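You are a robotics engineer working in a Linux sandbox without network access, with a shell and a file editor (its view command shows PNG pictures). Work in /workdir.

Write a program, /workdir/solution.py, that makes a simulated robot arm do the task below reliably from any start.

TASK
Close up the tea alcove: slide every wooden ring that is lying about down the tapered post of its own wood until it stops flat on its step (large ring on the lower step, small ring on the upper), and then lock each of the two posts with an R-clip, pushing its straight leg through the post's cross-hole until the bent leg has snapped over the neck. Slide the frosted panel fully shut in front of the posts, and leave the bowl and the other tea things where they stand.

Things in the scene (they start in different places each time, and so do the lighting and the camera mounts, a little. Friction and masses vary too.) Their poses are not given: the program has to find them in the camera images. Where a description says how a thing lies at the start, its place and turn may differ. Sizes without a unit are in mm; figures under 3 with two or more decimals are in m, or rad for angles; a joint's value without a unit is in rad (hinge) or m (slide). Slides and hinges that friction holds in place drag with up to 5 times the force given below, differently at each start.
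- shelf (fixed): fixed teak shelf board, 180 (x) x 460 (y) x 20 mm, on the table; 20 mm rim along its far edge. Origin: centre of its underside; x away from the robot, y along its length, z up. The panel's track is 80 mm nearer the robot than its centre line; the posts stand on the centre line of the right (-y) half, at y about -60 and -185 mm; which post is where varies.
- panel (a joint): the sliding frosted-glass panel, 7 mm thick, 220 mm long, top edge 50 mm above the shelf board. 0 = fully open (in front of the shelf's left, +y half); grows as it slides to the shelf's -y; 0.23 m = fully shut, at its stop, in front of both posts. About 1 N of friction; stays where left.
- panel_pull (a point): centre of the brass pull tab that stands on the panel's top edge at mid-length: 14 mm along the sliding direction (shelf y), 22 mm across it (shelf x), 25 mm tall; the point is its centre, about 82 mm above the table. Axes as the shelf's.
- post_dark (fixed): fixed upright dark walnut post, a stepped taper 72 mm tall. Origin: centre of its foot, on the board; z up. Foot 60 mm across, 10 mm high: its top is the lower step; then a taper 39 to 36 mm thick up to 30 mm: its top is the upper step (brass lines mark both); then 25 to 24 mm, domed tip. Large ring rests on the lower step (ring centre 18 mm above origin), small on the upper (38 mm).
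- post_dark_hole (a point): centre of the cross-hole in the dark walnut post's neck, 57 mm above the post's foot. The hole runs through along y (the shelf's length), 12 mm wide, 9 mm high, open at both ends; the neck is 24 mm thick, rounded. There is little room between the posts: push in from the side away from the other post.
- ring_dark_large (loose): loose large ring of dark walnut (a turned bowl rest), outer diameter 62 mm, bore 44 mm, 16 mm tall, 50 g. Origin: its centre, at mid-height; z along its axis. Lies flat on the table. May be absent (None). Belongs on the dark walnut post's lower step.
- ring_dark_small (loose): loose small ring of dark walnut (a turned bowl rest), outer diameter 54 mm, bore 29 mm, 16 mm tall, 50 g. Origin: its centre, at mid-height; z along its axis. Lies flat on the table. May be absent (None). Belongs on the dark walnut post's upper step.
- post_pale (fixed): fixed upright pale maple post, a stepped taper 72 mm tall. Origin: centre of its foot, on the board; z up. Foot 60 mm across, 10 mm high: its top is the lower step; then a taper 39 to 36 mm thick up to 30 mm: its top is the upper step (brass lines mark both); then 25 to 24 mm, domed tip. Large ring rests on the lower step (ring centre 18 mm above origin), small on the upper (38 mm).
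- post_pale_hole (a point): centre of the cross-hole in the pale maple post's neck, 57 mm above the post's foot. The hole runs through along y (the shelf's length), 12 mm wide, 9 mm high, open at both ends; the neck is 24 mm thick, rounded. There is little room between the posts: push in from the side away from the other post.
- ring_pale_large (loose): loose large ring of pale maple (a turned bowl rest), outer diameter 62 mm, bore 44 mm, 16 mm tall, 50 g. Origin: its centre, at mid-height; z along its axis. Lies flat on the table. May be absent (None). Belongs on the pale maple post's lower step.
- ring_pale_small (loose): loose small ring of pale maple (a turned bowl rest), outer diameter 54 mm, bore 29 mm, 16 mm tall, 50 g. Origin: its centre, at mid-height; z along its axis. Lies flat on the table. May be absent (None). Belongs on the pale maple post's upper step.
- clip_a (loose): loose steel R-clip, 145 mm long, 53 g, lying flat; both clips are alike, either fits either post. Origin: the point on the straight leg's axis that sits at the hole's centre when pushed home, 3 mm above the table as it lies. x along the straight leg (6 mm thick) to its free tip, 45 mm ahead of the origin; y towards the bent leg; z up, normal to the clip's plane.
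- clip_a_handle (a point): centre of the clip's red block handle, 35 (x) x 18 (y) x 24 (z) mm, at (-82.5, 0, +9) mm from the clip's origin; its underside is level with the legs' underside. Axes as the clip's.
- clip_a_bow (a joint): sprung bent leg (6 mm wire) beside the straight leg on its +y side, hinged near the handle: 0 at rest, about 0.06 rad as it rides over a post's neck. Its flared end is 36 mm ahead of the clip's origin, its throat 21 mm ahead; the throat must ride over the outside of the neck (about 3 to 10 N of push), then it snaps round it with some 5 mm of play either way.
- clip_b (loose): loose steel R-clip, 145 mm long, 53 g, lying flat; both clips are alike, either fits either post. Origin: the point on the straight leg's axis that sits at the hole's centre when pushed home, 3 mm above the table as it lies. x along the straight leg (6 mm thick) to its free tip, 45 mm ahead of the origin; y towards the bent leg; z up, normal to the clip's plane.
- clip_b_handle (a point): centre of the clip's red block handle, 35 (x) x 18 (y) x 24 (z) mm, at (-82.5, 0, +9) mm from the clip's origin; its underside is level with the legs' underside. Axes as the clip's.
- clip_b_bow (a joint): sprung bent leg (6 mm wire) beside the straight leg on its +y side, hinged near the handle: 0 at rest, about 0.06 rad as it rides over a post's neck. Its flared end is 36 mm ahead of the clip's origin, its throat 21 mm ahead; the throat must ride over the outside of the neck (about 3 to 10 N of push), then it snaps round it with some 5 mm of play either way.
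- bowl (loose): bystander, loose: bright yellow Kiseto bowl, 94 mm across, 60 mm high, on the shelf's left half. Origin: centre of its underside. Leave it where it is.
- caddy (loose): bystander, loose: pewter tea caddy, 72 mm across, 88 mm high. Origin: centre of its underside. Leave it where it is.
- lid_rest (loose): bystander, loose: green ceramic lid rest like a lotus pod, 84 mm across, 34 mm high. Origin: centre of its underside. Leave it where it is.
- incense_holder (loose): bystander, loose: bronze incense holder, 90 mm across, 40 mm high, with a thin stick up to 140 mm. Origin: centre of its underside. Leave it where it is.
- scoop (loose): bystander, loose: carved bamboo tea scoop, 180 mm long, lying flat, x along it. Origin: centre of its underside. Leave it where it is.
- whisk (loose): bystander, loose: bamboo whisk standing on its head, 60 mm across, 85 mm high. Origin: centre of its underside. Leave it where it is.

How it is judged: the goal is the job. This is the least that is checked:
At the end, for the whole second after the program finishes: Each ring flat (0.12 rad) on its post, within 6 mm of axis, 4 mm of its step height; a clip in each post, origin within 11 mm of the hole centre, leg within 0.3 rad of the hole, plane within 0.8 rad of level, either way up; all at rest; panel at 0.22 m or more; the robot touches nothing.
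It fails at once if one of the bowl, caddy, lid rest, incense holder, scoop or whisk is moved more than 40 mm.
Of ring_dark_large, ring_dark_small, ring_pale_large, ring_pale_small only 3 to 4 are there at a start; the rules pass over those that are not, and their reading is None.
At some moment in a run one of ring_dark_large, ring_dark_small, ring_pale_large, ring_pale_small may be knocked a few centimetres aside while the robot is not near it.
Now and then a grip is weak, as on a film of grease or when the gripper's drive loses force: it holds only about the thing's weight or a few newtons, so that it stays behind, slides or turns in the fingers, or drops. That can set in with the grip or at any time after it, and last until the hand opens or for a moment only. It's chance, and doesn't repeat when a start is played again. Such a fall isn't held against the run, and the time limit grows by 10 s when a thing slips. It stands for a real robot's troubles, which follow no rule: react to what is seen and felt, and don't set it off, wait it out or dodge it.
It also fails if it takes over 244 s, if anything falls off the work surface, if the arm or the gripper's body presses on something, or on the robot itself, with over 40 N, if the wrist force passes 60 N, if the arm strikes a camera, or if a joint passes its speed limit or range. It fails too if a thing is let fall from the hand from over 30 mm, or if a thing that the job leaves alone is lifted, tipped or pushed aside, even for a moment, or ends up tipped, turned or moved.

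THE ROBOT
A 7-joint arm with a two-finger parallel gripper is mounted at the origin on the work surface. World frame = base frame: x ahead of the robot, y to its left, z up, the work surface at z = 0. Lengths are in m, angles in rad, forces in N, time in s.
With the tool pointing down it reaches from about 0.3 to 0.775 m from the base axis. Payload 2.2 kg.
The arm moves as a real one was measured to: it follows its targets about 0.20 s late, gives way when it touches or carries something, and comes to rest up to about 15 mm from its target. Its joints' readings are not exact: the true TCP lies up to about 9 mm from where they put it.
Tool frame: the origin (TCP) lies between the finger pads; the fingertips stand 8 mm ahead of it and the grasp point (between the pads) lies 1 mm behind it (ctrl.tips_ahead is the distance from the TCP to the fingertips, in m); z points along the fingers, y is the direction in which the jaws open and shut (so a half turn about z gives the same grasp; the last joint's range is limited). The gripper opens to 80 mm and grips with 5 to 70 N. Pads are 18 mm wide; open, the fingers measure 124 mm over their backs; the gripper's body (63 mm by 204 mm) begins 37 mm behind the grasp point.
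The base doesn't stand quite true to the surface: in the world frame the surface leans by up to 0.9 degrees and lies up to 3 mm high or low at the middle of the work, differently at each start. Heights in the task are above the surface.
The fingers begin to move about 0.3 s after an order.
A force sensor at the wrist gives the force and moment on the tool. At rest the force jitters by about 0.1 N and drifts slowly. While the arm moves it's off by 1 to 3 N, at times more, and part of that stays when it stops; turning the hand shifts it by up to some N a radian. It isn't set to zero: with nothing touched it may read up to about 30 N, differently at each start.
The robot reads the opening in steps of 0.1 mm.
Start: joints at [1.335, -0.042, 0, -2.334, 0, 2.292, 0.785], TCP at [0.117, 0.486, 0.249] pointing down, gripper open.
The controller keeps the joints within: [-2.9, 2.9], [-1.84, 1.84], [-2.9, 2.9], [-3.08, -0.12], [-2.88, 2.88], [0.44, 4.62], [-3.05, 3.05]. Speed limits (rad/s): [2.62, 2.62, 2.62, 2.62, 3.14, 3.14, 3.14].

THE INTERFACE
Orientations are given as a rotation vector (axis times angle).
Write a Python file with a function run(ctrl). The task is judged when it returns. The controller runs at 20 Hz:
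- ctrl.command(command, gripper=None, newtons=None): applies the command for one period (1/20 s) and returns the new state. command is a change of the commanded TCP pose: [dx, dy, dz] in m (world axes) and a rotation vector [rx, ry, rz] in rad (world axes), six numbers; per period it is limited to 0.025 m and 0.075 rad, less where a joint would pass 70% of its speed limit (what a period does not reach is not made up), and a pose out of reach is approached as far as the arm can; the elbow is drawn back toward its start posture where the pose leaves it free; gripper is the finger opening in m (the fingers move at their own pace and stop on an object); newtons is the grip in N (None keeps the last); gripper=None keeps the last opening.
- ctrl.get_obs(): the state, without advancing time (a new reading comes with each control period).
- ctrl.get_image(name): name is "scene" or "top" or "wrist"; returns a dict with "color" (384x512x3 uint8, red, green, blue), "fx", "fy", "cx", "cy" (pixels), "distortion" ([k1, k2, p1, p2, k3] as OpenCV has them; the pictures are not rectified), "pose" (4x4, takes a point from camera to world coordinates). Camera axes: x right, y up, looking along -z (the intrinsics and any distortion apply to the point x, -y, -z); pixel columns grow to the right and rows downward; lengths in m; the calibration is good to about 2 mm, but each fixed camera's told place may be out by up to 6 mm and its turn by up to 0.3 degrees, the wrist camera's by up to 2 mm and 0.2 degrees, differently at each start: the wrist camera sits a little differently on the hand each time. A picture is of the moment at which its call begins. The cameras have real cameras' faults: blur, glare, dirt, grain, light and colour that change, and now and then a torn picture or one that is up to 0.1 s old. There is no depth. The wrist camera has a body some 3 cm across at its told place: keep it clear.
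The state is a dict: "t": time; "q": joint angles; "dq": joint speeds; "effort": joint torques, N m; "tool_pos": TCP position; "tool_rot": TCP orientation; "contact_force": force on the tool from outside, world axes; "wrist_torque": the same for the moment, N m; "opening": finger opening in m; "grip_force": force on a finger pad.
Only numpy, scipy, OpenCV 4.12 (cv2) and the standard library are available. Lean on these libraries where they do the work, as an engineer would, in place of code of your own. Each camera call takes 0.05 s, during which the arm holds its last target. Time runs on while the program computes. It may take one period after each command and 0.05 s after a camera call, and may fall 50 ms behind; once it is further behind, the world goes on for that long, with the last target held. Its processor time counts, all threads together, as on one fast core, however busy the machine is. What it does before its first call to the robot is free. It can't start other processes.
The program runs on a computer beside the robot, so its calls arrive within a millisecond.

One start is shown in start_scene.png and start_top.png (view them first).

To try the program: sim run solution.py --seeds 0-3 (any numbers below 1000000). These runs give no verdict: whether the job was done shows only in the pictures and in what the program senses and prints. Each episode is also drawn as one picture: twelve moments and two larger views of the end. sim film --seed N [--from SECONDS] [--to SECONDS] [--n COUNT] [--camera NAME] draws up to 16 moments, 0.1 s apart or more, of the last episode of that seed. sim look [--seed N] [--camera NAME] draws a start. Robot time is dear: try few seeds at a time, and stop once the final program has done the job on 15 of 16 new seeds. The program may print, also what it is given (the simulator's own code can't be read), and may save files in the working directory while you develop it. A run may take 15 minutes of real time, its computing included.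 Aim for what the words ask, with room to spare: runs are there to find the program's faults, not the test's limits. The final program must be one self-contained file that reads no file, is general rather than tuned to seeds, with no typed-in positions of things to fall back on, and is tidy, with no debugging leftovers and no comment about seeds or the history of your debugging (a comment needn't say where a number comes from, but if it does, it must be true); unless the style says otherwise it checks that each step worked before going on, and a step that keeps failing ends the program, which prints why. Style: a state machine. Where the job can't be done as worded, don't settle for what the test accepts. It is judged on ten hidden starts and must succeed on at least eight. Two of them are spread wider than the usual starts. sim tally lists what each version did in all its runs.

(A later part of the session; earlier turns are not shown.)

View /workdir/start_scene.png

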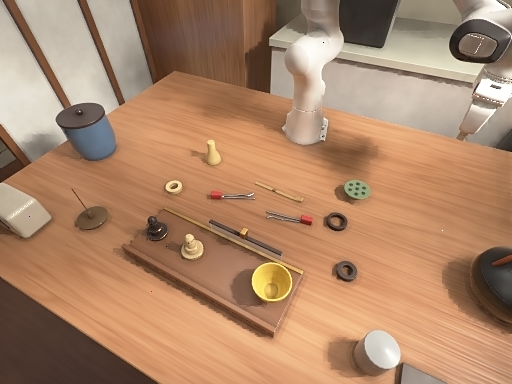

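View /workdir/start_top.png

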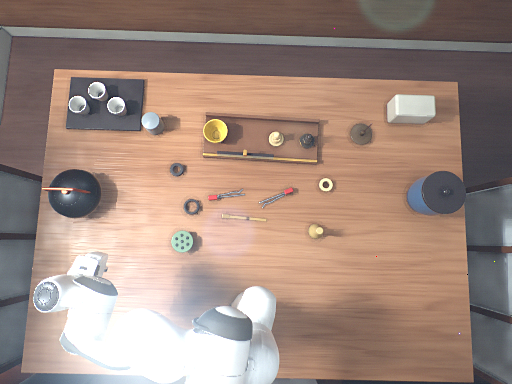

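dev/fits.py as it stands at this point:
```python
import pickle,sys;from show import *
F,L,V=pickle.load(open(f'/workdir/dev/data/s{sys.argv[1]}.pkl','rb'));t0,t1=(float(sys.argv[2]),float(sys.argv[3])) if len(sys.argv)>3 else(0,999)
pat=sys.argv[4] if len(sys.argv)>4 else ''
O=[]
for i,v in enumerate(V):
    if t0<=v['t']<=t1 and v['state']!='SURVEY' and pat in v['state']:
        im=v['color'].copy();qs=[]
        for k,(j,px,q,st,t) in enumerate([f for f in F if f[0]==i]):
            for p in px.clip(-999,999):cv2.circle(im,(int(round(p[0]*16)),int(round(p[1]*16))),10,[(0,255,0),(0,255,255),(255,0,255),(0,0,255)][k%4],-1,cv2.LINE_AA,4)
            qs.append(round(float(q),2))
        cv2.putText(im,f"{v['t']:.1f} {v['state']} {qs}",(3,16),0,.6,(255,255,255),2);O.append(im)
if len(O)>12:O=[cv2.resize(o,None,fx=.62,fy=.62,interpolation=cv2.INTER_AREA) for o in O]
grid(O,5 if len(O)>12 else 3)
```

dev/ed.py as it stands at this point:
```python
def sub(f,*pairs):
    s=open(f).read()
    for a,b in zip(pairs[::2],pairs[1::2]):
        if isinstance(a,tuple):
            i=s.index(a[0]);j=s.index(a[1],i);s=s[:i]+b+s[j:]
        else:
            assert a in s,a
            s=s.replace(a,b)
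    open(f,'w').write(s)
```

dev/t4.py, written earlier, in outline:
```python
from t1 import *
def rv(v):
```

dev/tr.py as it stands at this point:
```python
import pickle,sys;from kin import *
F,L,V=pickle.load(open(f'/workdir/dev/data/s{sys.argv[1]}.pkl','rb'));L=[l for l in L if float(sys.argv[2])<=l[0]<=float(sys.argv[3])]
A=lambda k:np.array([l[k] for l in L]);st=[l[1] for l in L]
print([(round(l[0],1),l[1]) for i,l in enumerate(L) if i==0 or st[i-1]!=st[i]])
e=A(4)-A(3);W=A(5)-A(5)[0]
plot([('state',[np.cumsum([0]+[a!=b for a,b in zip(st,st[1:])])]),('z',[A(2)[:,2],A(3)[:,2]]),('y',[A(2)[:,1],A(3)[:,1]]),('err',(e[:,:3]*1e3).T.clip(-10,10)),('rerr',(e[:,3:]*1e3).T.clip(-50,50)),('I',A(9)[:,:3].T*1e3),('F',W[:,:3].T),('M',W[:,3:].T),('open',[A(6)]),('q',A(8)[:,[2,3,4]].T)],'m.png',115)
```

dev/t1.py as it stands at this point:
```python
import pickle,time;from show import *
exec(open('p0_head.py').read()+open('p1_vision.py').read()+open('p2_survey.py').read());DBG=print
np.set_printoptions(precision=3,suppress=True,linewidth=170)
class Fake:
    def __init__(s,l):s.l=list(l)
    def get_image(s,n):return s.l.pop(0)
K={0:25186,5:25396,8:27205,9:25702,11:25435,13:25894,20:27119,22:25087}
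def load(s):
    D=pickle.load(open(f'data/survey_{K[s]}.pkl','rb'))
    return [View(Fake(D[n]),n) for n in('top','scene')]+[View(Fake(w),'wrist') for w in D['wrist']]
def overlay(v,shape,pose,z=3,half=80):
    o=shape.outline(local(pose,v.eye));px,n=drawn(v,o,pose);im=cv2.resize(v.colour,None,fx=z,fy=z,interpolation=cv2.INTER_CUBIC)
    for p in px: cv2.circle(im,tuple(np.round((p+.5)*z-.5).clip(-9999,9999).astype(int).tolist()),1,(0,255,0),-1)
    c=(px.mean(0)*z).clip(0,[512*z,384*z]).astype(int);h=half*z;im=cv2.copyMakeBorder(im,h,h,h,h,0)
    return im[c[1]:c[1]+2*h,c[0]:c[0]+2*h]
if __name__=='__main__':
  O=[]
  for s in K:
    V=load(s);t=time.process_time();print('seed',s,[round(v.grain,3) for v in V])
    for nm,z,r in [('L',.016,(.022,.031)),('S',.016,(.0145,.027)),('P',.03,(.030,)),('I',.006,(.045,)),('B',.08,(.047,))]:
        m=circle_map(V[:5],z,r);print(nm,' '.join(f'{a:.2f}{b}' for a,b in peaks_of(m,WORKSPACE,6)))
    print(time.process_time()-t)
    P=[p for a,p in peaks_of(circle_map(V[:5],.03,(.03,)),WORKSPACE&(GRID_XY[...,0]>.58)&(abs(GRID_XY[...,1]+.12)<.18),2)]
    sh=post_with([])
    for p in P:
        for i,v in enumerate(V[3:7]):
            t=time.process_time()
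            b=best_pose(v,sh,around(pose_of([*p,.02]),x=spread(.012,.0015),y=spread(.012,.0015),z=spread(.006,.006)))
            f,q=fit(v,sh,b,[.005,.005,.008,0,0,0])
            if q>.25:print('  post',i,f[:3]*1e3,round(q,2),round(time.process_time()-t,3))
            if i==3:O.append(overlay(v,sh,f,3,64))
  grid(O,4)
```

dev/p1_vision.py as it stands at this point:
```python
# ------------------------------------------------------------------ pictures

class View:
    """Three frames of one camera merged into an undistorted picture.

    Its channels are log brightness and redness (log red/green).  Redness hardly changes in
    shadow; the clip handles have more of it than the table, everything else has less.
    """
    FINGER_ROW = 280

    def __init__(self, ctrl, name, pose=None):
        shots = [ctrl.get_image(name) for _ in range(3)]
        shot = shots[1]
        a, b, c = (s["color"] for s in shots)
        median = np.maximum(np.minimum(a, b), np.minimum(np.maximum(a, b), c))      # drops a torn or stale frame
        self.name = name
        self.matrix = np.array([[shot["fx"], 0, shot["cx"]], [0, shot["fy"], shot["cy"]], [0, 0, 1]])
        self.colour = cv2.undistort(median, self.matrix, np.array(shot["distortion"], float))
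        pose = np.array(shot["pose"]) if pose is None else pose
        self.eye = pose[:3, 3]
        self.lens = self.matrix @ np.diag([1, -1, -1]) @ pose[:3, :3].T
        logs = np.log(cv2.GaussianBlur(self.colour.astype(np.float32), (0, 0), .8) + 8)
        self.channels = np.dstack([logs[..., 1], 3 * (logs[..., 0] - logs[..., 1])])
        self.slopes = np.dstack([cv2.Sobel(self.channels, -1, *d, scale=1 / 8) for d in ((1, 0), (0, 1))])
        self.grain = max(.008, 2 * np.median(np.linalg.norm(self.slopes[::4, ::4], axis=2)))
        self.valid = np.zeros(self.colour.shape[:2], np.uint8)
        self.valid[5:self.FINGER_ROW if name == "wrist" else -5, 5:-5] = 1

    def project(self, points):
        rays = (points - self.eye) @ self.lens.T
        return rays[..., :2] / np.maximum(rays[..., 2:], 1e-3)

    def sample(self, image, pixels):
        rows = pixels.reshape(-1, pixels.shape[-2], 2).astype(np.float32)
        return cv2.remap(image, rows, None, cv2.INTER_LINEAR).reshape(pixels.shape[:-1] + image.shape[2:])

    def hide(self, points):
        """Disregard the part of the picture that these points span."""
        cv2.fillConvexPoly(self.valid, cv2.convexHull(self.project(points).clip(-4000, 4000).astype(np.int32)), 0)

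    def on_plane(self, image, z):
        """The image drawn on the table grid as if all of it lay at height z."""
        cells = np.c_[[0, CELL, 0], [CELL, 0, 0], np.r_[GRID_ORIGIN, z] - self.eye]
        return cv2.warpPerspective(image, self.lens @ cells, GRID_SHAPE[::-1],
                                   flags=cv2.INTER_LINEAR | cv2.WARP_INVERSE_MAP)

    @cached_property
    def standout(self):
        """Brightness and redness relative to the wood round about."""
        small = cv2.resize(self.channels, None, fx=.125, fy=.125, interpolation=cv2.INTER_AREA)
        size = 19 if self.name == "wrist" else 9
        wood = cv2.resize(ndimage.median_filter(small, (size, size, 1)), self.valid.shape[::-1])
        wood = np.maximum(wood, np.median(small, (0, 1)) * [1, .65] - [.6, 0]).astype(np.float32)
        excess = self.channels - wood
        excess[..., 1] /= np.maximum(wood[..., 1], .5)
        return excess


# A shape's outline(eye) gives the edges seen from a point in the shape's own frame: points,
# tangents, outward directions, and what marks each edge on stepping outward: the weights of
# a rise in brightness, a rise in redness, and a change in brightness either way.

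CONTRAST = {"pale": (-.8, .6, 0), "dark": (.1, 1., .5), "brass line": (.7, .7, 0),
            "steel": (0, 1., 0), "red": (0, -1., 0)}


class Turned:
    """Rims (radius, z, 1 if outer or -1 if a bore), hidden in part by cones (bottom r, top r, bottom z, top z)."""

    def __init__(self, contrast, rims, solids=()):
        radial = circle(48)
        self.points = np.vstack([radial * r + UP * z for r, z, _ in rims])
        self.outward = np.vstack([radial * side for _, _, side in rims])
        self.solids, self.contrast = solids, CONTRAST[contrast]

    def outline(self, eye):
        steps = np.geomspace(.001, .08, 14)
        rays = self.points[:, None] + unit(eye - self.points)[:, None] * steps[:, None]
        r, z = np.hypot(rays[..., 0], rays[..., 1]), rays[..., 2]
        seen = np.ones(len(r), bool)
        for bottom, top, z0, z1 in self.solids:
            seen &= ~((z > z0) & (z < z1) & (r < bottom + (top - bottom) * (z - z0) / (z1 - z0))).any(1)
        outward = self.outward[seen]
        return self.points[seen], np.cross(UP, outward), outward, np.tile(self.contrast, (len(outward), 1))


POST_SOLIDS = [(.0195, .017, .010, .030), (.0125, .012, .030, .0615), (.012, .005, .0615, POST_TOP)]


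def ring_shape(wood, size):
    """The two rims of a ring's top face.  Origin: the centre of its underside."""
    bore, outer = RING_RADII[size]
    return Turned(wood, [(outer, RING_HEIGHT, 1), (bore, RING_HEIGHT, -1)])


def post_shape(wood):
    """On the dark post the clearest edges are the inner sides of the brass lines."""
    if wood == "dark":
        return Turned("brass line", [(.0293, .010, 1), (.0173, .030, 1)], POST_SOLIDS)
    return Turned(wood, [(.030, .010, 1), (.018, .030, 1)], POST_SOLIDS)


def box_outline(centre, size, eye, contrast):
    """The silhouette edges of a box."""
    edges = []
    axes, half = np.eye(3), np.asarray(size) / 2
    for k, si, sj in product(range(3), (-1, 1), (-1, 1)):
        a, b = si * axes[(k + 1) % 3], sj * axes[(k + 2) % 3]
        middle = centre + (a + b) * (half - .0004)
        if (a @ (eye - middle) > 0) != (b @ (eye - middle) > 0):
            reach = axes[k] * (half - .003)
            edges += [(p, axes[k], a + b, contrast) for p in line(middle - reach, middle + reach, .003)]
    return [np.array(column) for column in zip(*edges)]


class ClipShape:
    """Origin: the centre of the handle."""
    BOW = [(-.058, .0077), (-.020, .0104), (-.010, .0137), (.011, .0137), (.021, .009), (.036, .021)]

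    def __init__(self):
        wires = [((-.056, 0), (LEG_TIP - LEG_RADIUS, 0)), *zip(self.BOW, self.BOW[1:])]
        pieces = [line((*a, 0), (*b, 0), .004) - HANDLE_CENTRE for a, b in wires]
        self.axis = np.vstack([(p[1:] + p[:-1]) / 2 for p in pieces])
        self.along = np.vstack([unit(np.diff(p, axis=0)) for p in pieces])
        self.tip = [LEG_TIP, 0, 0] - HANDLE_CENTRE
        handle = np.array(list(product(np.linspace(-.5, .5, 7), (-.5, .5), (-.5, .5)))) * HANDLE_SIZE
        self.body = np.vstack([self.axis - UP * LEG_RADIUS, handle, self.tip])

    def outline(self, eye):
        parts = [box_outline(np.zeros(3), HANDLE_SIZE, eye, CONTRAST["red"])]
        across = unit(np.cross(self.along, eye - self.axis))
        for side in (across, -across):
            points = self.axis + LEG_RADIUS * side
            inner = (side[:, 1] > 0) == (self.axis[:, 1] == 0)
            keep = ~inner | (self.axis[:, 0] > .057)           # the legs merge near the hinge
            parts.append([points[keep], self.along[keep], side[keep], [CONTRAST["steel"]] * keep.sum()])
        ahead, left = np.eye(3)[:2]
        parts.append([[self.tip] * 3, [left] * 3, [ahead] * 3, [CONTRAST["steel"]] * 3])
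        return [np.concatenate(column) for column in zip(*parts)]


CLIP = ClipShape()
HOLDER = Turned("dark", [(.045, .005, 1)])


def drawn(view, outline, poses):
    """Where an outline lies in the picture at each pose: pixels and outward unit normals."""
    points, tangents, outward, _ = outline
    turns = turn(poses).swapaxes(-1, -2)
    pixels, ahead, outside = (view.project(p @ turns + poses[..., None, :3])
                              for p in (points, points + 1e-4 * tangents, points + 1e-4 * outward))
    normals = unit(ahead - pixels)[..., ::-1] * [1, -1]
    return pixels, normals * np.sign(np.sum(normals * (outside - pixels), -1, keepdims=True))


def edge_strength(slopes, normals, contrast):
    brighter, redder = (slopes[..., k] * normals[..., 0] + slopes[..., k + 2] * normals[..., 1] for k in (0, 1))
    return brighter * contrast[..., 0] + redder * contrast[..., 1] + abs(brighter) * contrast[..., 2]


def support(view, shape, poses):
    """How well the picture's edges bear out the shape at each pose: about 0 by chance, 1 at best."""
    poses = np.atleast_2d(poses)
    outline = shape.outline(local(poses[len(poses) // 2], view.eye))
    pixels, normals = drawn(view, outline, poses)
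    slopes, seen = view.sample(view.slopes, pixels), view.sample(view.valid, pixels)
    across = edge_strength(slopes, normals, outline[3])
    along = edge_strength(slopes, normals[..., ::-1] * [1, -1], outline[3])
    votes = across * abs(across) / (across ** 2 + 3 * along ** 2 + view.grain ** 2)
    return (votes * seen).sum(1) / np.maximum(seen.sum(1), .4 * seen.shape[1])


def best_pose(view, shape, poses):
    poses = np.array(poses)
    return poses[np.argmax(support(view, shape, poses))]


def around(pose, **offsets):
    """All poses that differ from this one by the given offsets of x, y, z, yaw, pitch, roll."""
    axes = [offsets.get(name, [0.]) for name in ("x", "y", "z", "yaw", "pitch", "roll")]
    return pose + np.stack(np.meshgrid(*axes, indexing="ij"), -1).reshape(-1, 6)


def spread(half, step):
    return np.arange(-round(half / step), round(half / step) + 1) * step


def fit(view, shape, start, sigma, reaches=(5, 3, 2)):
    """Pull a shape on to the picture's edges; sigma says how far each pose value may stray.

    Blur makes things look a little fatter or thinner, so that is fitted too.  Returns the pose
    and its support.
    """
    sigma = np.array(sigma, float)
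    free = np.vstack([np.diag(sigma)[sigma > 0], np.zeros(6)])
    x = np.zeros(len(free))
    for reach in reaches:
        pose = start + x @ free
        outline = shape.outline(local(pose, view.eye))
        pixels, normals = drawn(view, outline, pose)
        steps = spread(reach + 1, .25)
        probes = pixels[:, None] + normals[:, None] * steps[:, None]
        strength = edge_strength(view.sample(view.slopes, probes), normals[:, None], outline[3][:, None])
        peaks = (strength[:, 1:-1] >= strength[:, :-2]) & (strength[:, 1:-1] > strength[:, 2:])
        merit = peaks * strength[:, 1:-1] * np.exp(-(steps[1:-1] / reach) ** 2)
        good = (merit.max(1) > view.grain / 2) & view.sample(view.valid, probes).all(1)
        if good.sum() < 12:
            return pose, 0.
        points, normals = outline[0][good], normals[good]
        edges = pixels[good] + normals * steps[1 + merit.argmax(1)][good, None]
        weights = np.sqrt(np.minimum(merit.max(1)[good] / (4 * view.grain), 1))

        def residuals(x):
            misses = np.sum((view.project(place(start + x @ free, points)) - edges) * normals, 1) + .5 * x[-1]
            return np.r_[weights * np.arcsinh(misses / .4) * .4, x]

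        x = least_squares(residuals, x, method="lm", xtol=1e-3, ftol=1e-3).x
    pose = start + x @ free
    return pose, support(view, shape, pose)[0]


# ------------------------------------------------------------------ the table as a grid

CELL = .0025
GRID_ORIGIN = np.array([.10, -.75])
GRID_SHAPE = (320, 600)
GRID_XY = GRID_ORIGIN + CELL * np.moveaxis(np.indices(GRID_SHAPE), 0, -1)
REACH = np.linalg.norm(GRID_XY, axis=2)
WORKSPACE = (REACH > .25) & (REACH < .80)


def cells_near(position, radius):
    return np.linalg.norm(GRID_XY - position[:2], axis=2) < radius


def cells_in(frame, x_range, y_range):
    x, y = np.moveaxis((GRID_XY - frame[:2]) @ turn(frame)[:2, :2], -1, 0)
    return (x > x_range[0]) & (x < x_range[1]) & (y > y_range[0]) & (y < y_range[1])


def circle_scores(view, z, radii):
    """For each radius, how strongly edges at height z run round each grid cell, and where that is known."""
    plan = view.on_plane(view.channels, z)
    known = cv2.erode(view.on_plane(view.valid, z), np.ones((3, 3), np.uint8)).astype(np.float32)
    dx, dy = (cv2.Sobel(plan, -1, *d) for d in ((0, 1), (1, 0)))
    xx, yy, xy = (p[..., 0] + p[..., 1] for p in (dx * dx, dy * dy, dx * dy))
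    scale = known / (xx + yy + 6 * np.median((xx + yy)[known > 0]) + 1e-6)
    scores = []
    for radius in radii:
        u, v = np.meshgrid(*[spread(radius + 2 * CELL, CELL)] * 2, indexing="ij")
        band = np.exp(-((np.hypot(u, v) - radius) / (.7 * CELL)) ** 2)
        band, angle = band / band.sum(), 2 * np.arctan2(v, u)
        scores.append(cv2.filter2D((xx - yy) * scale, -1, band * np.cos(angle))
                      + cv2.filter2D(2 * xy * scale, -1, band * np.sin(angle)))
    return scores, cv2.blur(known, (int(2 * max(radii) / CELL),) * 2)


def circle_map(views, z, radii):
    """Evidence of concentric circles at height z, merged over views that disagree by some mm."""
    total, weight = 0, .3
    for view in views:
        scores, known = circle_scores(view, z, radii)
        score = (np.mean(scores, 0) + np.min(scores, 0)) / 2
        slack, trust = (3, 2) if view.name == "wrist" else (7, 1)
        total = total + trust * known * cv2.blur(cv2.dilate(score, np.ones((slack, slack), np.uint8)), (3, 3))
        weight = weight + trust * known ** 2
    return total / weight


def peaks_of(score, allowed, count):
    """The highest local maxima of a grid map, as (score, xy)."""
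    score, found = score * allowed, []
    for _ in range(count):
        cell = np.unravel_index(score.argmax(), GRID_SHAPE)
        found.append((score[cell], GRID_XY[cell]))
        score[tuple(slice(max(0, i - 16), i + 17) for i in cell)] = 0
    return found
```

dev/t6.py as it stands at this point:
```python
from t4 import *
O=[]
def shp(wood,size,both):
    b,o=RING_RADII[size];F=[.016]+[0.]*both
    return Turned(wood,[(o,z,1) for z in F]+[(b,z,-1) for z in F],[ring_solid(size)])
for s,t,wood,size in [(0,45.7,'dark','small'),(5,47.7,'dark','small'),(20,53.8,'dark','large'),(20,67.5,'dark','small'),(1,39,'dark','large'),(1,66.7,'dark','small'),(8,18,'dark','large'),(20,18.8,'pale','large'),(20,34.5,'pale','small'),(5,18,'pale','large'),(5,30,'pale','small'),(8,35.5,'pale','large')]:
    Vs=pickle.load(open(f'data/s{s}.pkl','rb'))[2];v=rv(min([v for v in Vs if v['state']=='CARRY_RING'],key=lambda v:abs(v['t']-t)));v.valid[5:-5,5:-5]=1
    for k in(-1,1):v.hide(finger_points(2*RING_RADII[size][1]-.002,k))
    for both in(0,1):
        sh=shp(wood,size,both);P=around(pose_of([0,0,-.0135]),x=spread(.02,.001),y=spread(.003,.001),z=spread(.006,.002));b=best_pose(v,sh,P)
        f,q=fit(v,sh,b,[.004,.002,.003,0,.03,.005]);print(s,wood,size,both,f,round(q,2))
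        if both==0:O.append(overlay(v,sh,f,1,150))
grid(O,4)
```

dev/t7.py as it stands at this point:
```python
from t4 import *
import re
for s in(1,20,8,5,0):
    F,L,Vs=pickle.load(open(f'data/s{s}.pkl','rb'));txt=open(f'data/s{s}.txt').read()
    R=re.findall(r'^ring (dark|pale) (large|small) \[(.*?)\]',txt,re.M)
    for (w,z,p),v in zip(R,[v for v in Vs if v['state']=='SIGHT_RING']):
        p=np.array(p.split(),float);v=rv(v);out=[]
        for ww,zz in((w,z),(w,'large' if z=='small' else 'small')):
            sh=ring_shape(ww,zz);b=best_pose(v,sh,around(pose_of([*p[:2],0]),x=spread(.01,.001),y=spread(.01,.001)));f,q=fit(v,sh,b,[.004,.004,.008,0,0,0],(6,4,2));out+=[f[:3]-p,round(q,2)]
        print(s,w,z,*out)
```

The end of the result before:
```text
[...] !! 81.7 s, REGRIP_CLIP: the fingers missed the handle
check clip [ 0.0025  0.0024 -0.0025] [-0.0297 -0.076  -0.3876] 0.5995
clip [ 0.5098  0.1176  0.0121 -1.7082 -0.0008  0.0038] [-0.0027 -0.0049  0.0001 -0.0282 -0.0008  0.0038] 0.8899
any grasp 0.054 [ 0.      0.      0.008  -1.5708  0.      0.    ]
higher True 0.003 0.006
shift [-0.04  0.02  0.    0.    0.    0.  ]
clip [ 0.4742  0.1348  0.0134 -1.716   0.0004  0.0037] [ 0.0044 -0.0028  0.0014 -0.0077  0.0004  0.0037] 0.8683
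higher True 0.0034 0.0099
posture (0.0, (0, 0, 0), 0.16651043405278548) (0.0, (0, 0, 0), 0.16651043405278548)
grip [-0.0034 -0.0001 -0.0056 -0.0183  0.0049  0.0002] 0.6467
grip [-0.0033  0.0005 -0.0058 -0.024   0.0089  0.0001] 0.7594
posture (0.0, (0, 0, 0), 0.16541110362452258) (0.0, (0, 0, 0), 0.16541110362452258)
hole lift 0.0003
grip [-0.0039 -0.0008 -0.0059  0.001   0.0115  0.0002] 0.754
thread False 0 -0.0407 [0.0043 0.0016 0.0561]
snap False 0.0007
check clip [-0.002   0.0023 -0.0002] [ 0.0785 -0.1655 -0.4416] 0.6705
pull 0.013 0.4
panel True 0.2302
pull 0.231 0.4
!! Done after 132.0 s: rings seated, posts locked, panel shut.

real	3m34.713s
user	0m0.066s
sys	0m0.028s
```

```bash
cd /workdir/dev; python3 fits.py 0 74 84; cp ../m.png ../m2.png;python3 fits.py 5 75 86; cp ../m.png ../m3.png; python3 fits.py 20 0 60 MEASURE; python3 -c "
import cv2,numpy as np
cv2.imwrite('../m.png',np.vstack([cv2.imread('../'+f) for f in('m.png','m2.png','m3.png')]))"
```

View /workdir/m.png

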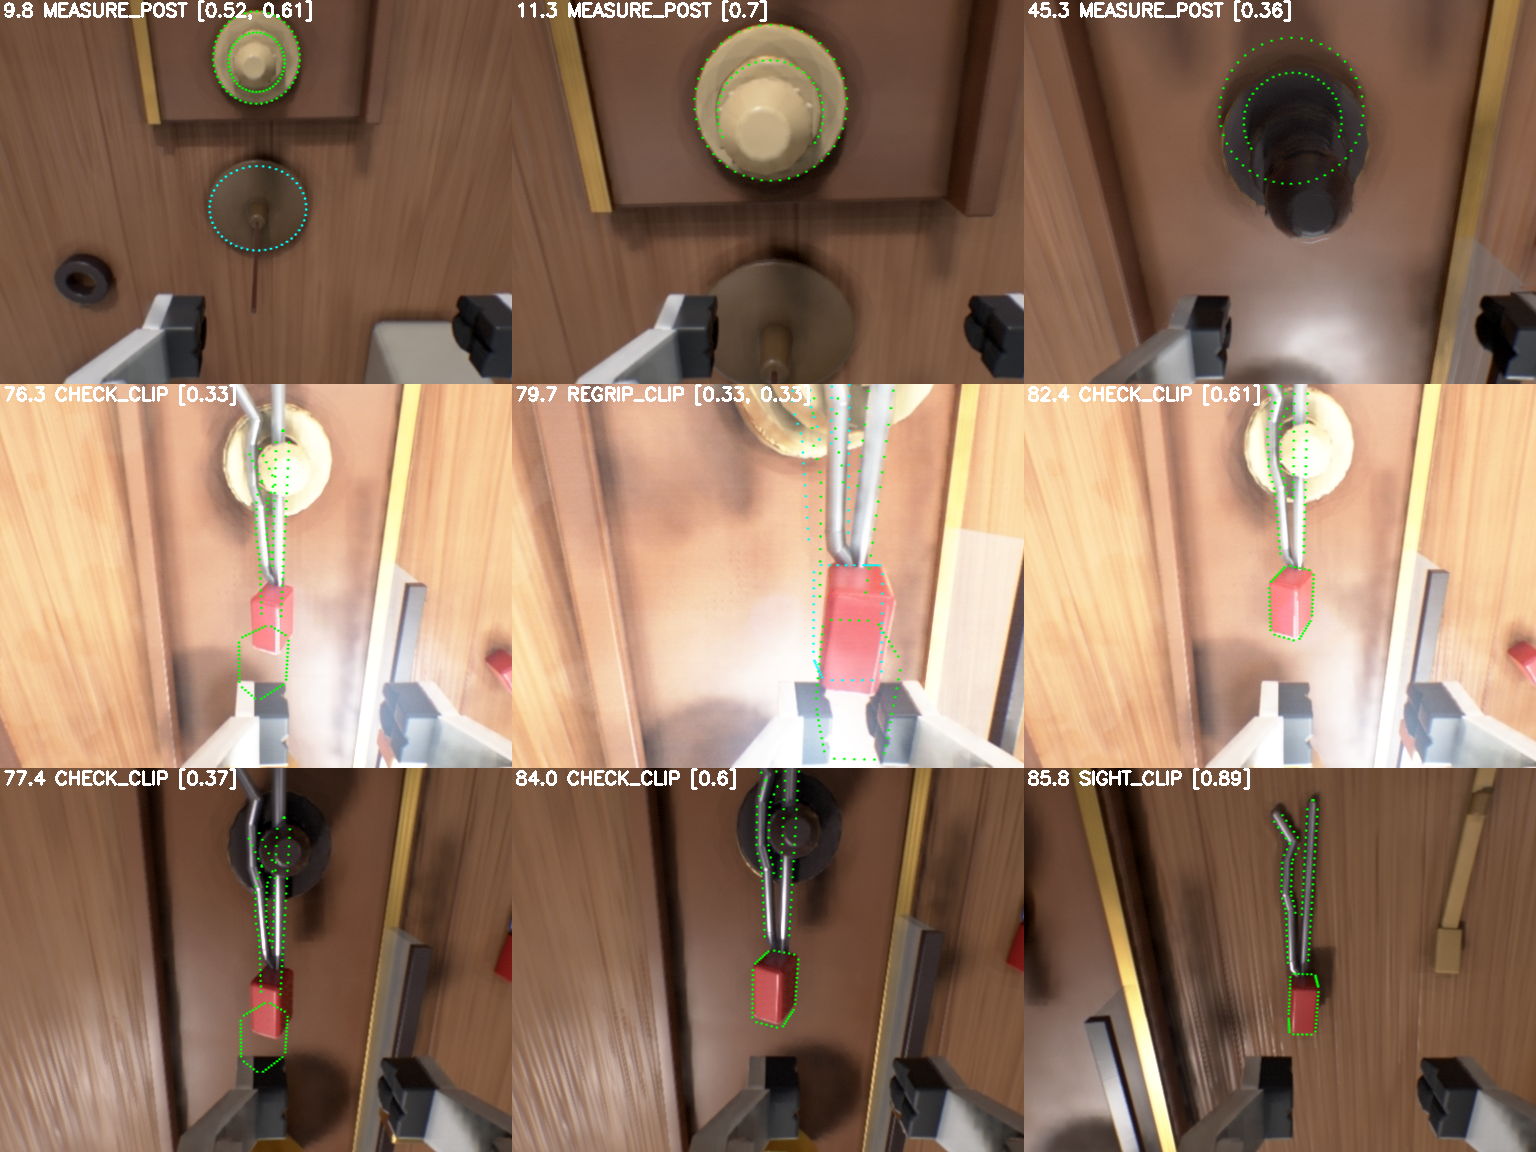

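```bash
cd /workdir/dev; python3 - <<'E'
from ed import sub
sub('p1_vision.py',"for bottom, top, z0, z1 in","for bore, bottom, top, z0, z1 in","(z < z1) & (r <","(z < z1) & (r > bore) & (r <",
"[(.0195, .017, .010, .030), (.0125, .012, .030, .0615), (.012, .005, .0615, POST_TOP)]","[(0, .0195, .017, .010, .030), (0, .0125, .012, .030, .0615), (0, .012, .005, .0615, POST_TOP)]",
"by cones (bottom r,","by solids\n    (bore, bottom r,",
('def ring_shape','def post_shape'),'''def ring_shape(wood, size, faces=(RING_HEIGHT,)):
    """The rims of a ring's top face, which stands out best, or of both faces.  Origin: centre of the underside."""
    bore, outer = RING_RADII[size]
    rims = [(radius, z, side) for z in faces for radius, side in ((outer, 1), (bore, -1))]
    return Turned(wood, rims, [(bore, outer, outer, 0, RING_HEIGHT)])


''',"(z > z0) & (z < z1) & (r > bore)","(z > z0) & (z < z1 - 1e-4) & (r > bore)")
E
cat > t6.py <<'E'
from t4 import *
import re
O=[]
for s in (0,5,13,20,8,1):
    Vs=pickle.load(open(f'data/s{s}.pkl','rb'))[2];k=0
    R=[];cur=None
    for l in open(f'data/s{s}.txt'):
        m=re.match(r'ring (dark|pale) (large|small)',l)
        if m:cur=m.groups()
        if l.startswith('STATE CARRY_RING'):R.append(cur)
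    for (wood,size),v in list(zip(R,[v for v in Vs if v['state']=='CARRY_RING']))[:3]:
        v=rv(v);v.valid[5:-5,5:-5]=1;out=[]
        for k in(-1,1):v.hide(finger_points(2*RING_RADII[size][1]-.002,k))
        for F in((.016,),(.016,0)):
            sh=ring_shape(wood,size,F);P=around(pose_of([0,0,-.0135]),x=spread(.008,.001),y=spread(.003,.001),z=spread(.004,.001));b=best_pose(v,sh,P)
            f,q=fit(v,sh,b,[.004,.002,.001,0,.01,.003]);out+=[f[[0,1,2,4]],round(q,2)]
        print(s,wood,size,*out);O.append(overlay(v,sh,f,1,150))
grid(O,5,'m2.png')
E
python3 t6.py; python3 tr.py 20 39 47
```

View /workdir/m.png

View /workdir/m2.png

```text
0 dark small [-0.0028 -0.0008 -0.0165 -0.0053] 0.74 [-0.0028 -0.0006 -0.0164 -0.0052] 0.44
0 pale large [-0.001  -0.0005 -0.0135  0.0022] 0.76 [-0.0015 -0.0006 -0.0144  0.0022] 0.4
0 pale small [ 0.0007 -0.0003 -0.0132  0.001 ] 0.71 [-0.0011 -0.0007 -0.0152  0.0084] 0.43
5 pale large [ 0.0082  0.0009 -0.0179  0.0057] 0.52 [ 0.008   0.001  -0.018   0.0039] 0.34
5 pale small [ 0.0039 -0.0001 -0.0149  0.0011] 0.75 [ 0.0029 -0.0003 -0.0156  0.0103] 0.59
5 dark small [-0.0004  0.     -0.0167  0.0035] 0.86 [-0.0007 -0.0001 -0.017   0.0054] 0.61
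13 pale small [ 0.0035 -0.0004 -0.0128 -0.0006] 0.82 [ 0.0025 -0.0006 -0.0138  0.008 ] 0.61
13 dark large [ 0.0024 -0.0002 -0.0125  0.0021] 0.84 [ 0.0018 -0.0003 -0.013   0.0043] 0.53
13 dark small [-0.0015 -0.0008 -0.0137 -0.0026] 0.87 [-0.0026 -0.0008 -0.0146  0.0058] 0.63
20 pale large [ 0.0033  0.0007 -0.0144  0.0003] 0.76 [ 0.0027  0.0006 -0.0145  0.0124] 0.61
20 pale small [-0.0017  0.0004 -0.0155 -0.0021] 0.71 [-0.0025  0.0001 -0.0157  0.0125] 0.64
20 dark large [-0.0013  0.0002 -0.0163 -0.0004] 0.85 [-0.0012 -0.0005 -0.017  -0.006 ] 0.45
8 dark large [ 0.001   0.0015 -0.0149 -0.0024] 0.88 [ 0.0006  0.0013 -0.0152 -0.0003] 0.65
8 pale large [-0.0015  0.0011 -0.0145 -0.0006] 0.77 [-0.0015  0.0011 -0.0146  0.0004] 0.34
8 pale small [-0.0006  0.0016 -0.0138 -0.0027] 0.8 [-0.0022  0.0012 -0.0155  0.0047] 0.39
1 pale small [ 0.0022  0.0017 -0.0113 -0.0023] 0.63 [ 0.0021  0.0017 -0.0114 -0.0009] 0.42
1 dark large [-0.0016  0.0021 -0.0146  0.0008] 0.79 [-0.0015  0.0021 -0.0116  0.0084] 0.68
1 dark small [-0.0003  0.0021 -0.0141  0.0056] 0.79 [-0.0012  0.0016 -0.0152  0.0041] 0.57
[(39.0, 'LOWER_RING'), (39.7, 'CHECK_RING'), (41.1, 'MEASURE_POST'), (45.6, 'SIGHT_RING')]
```

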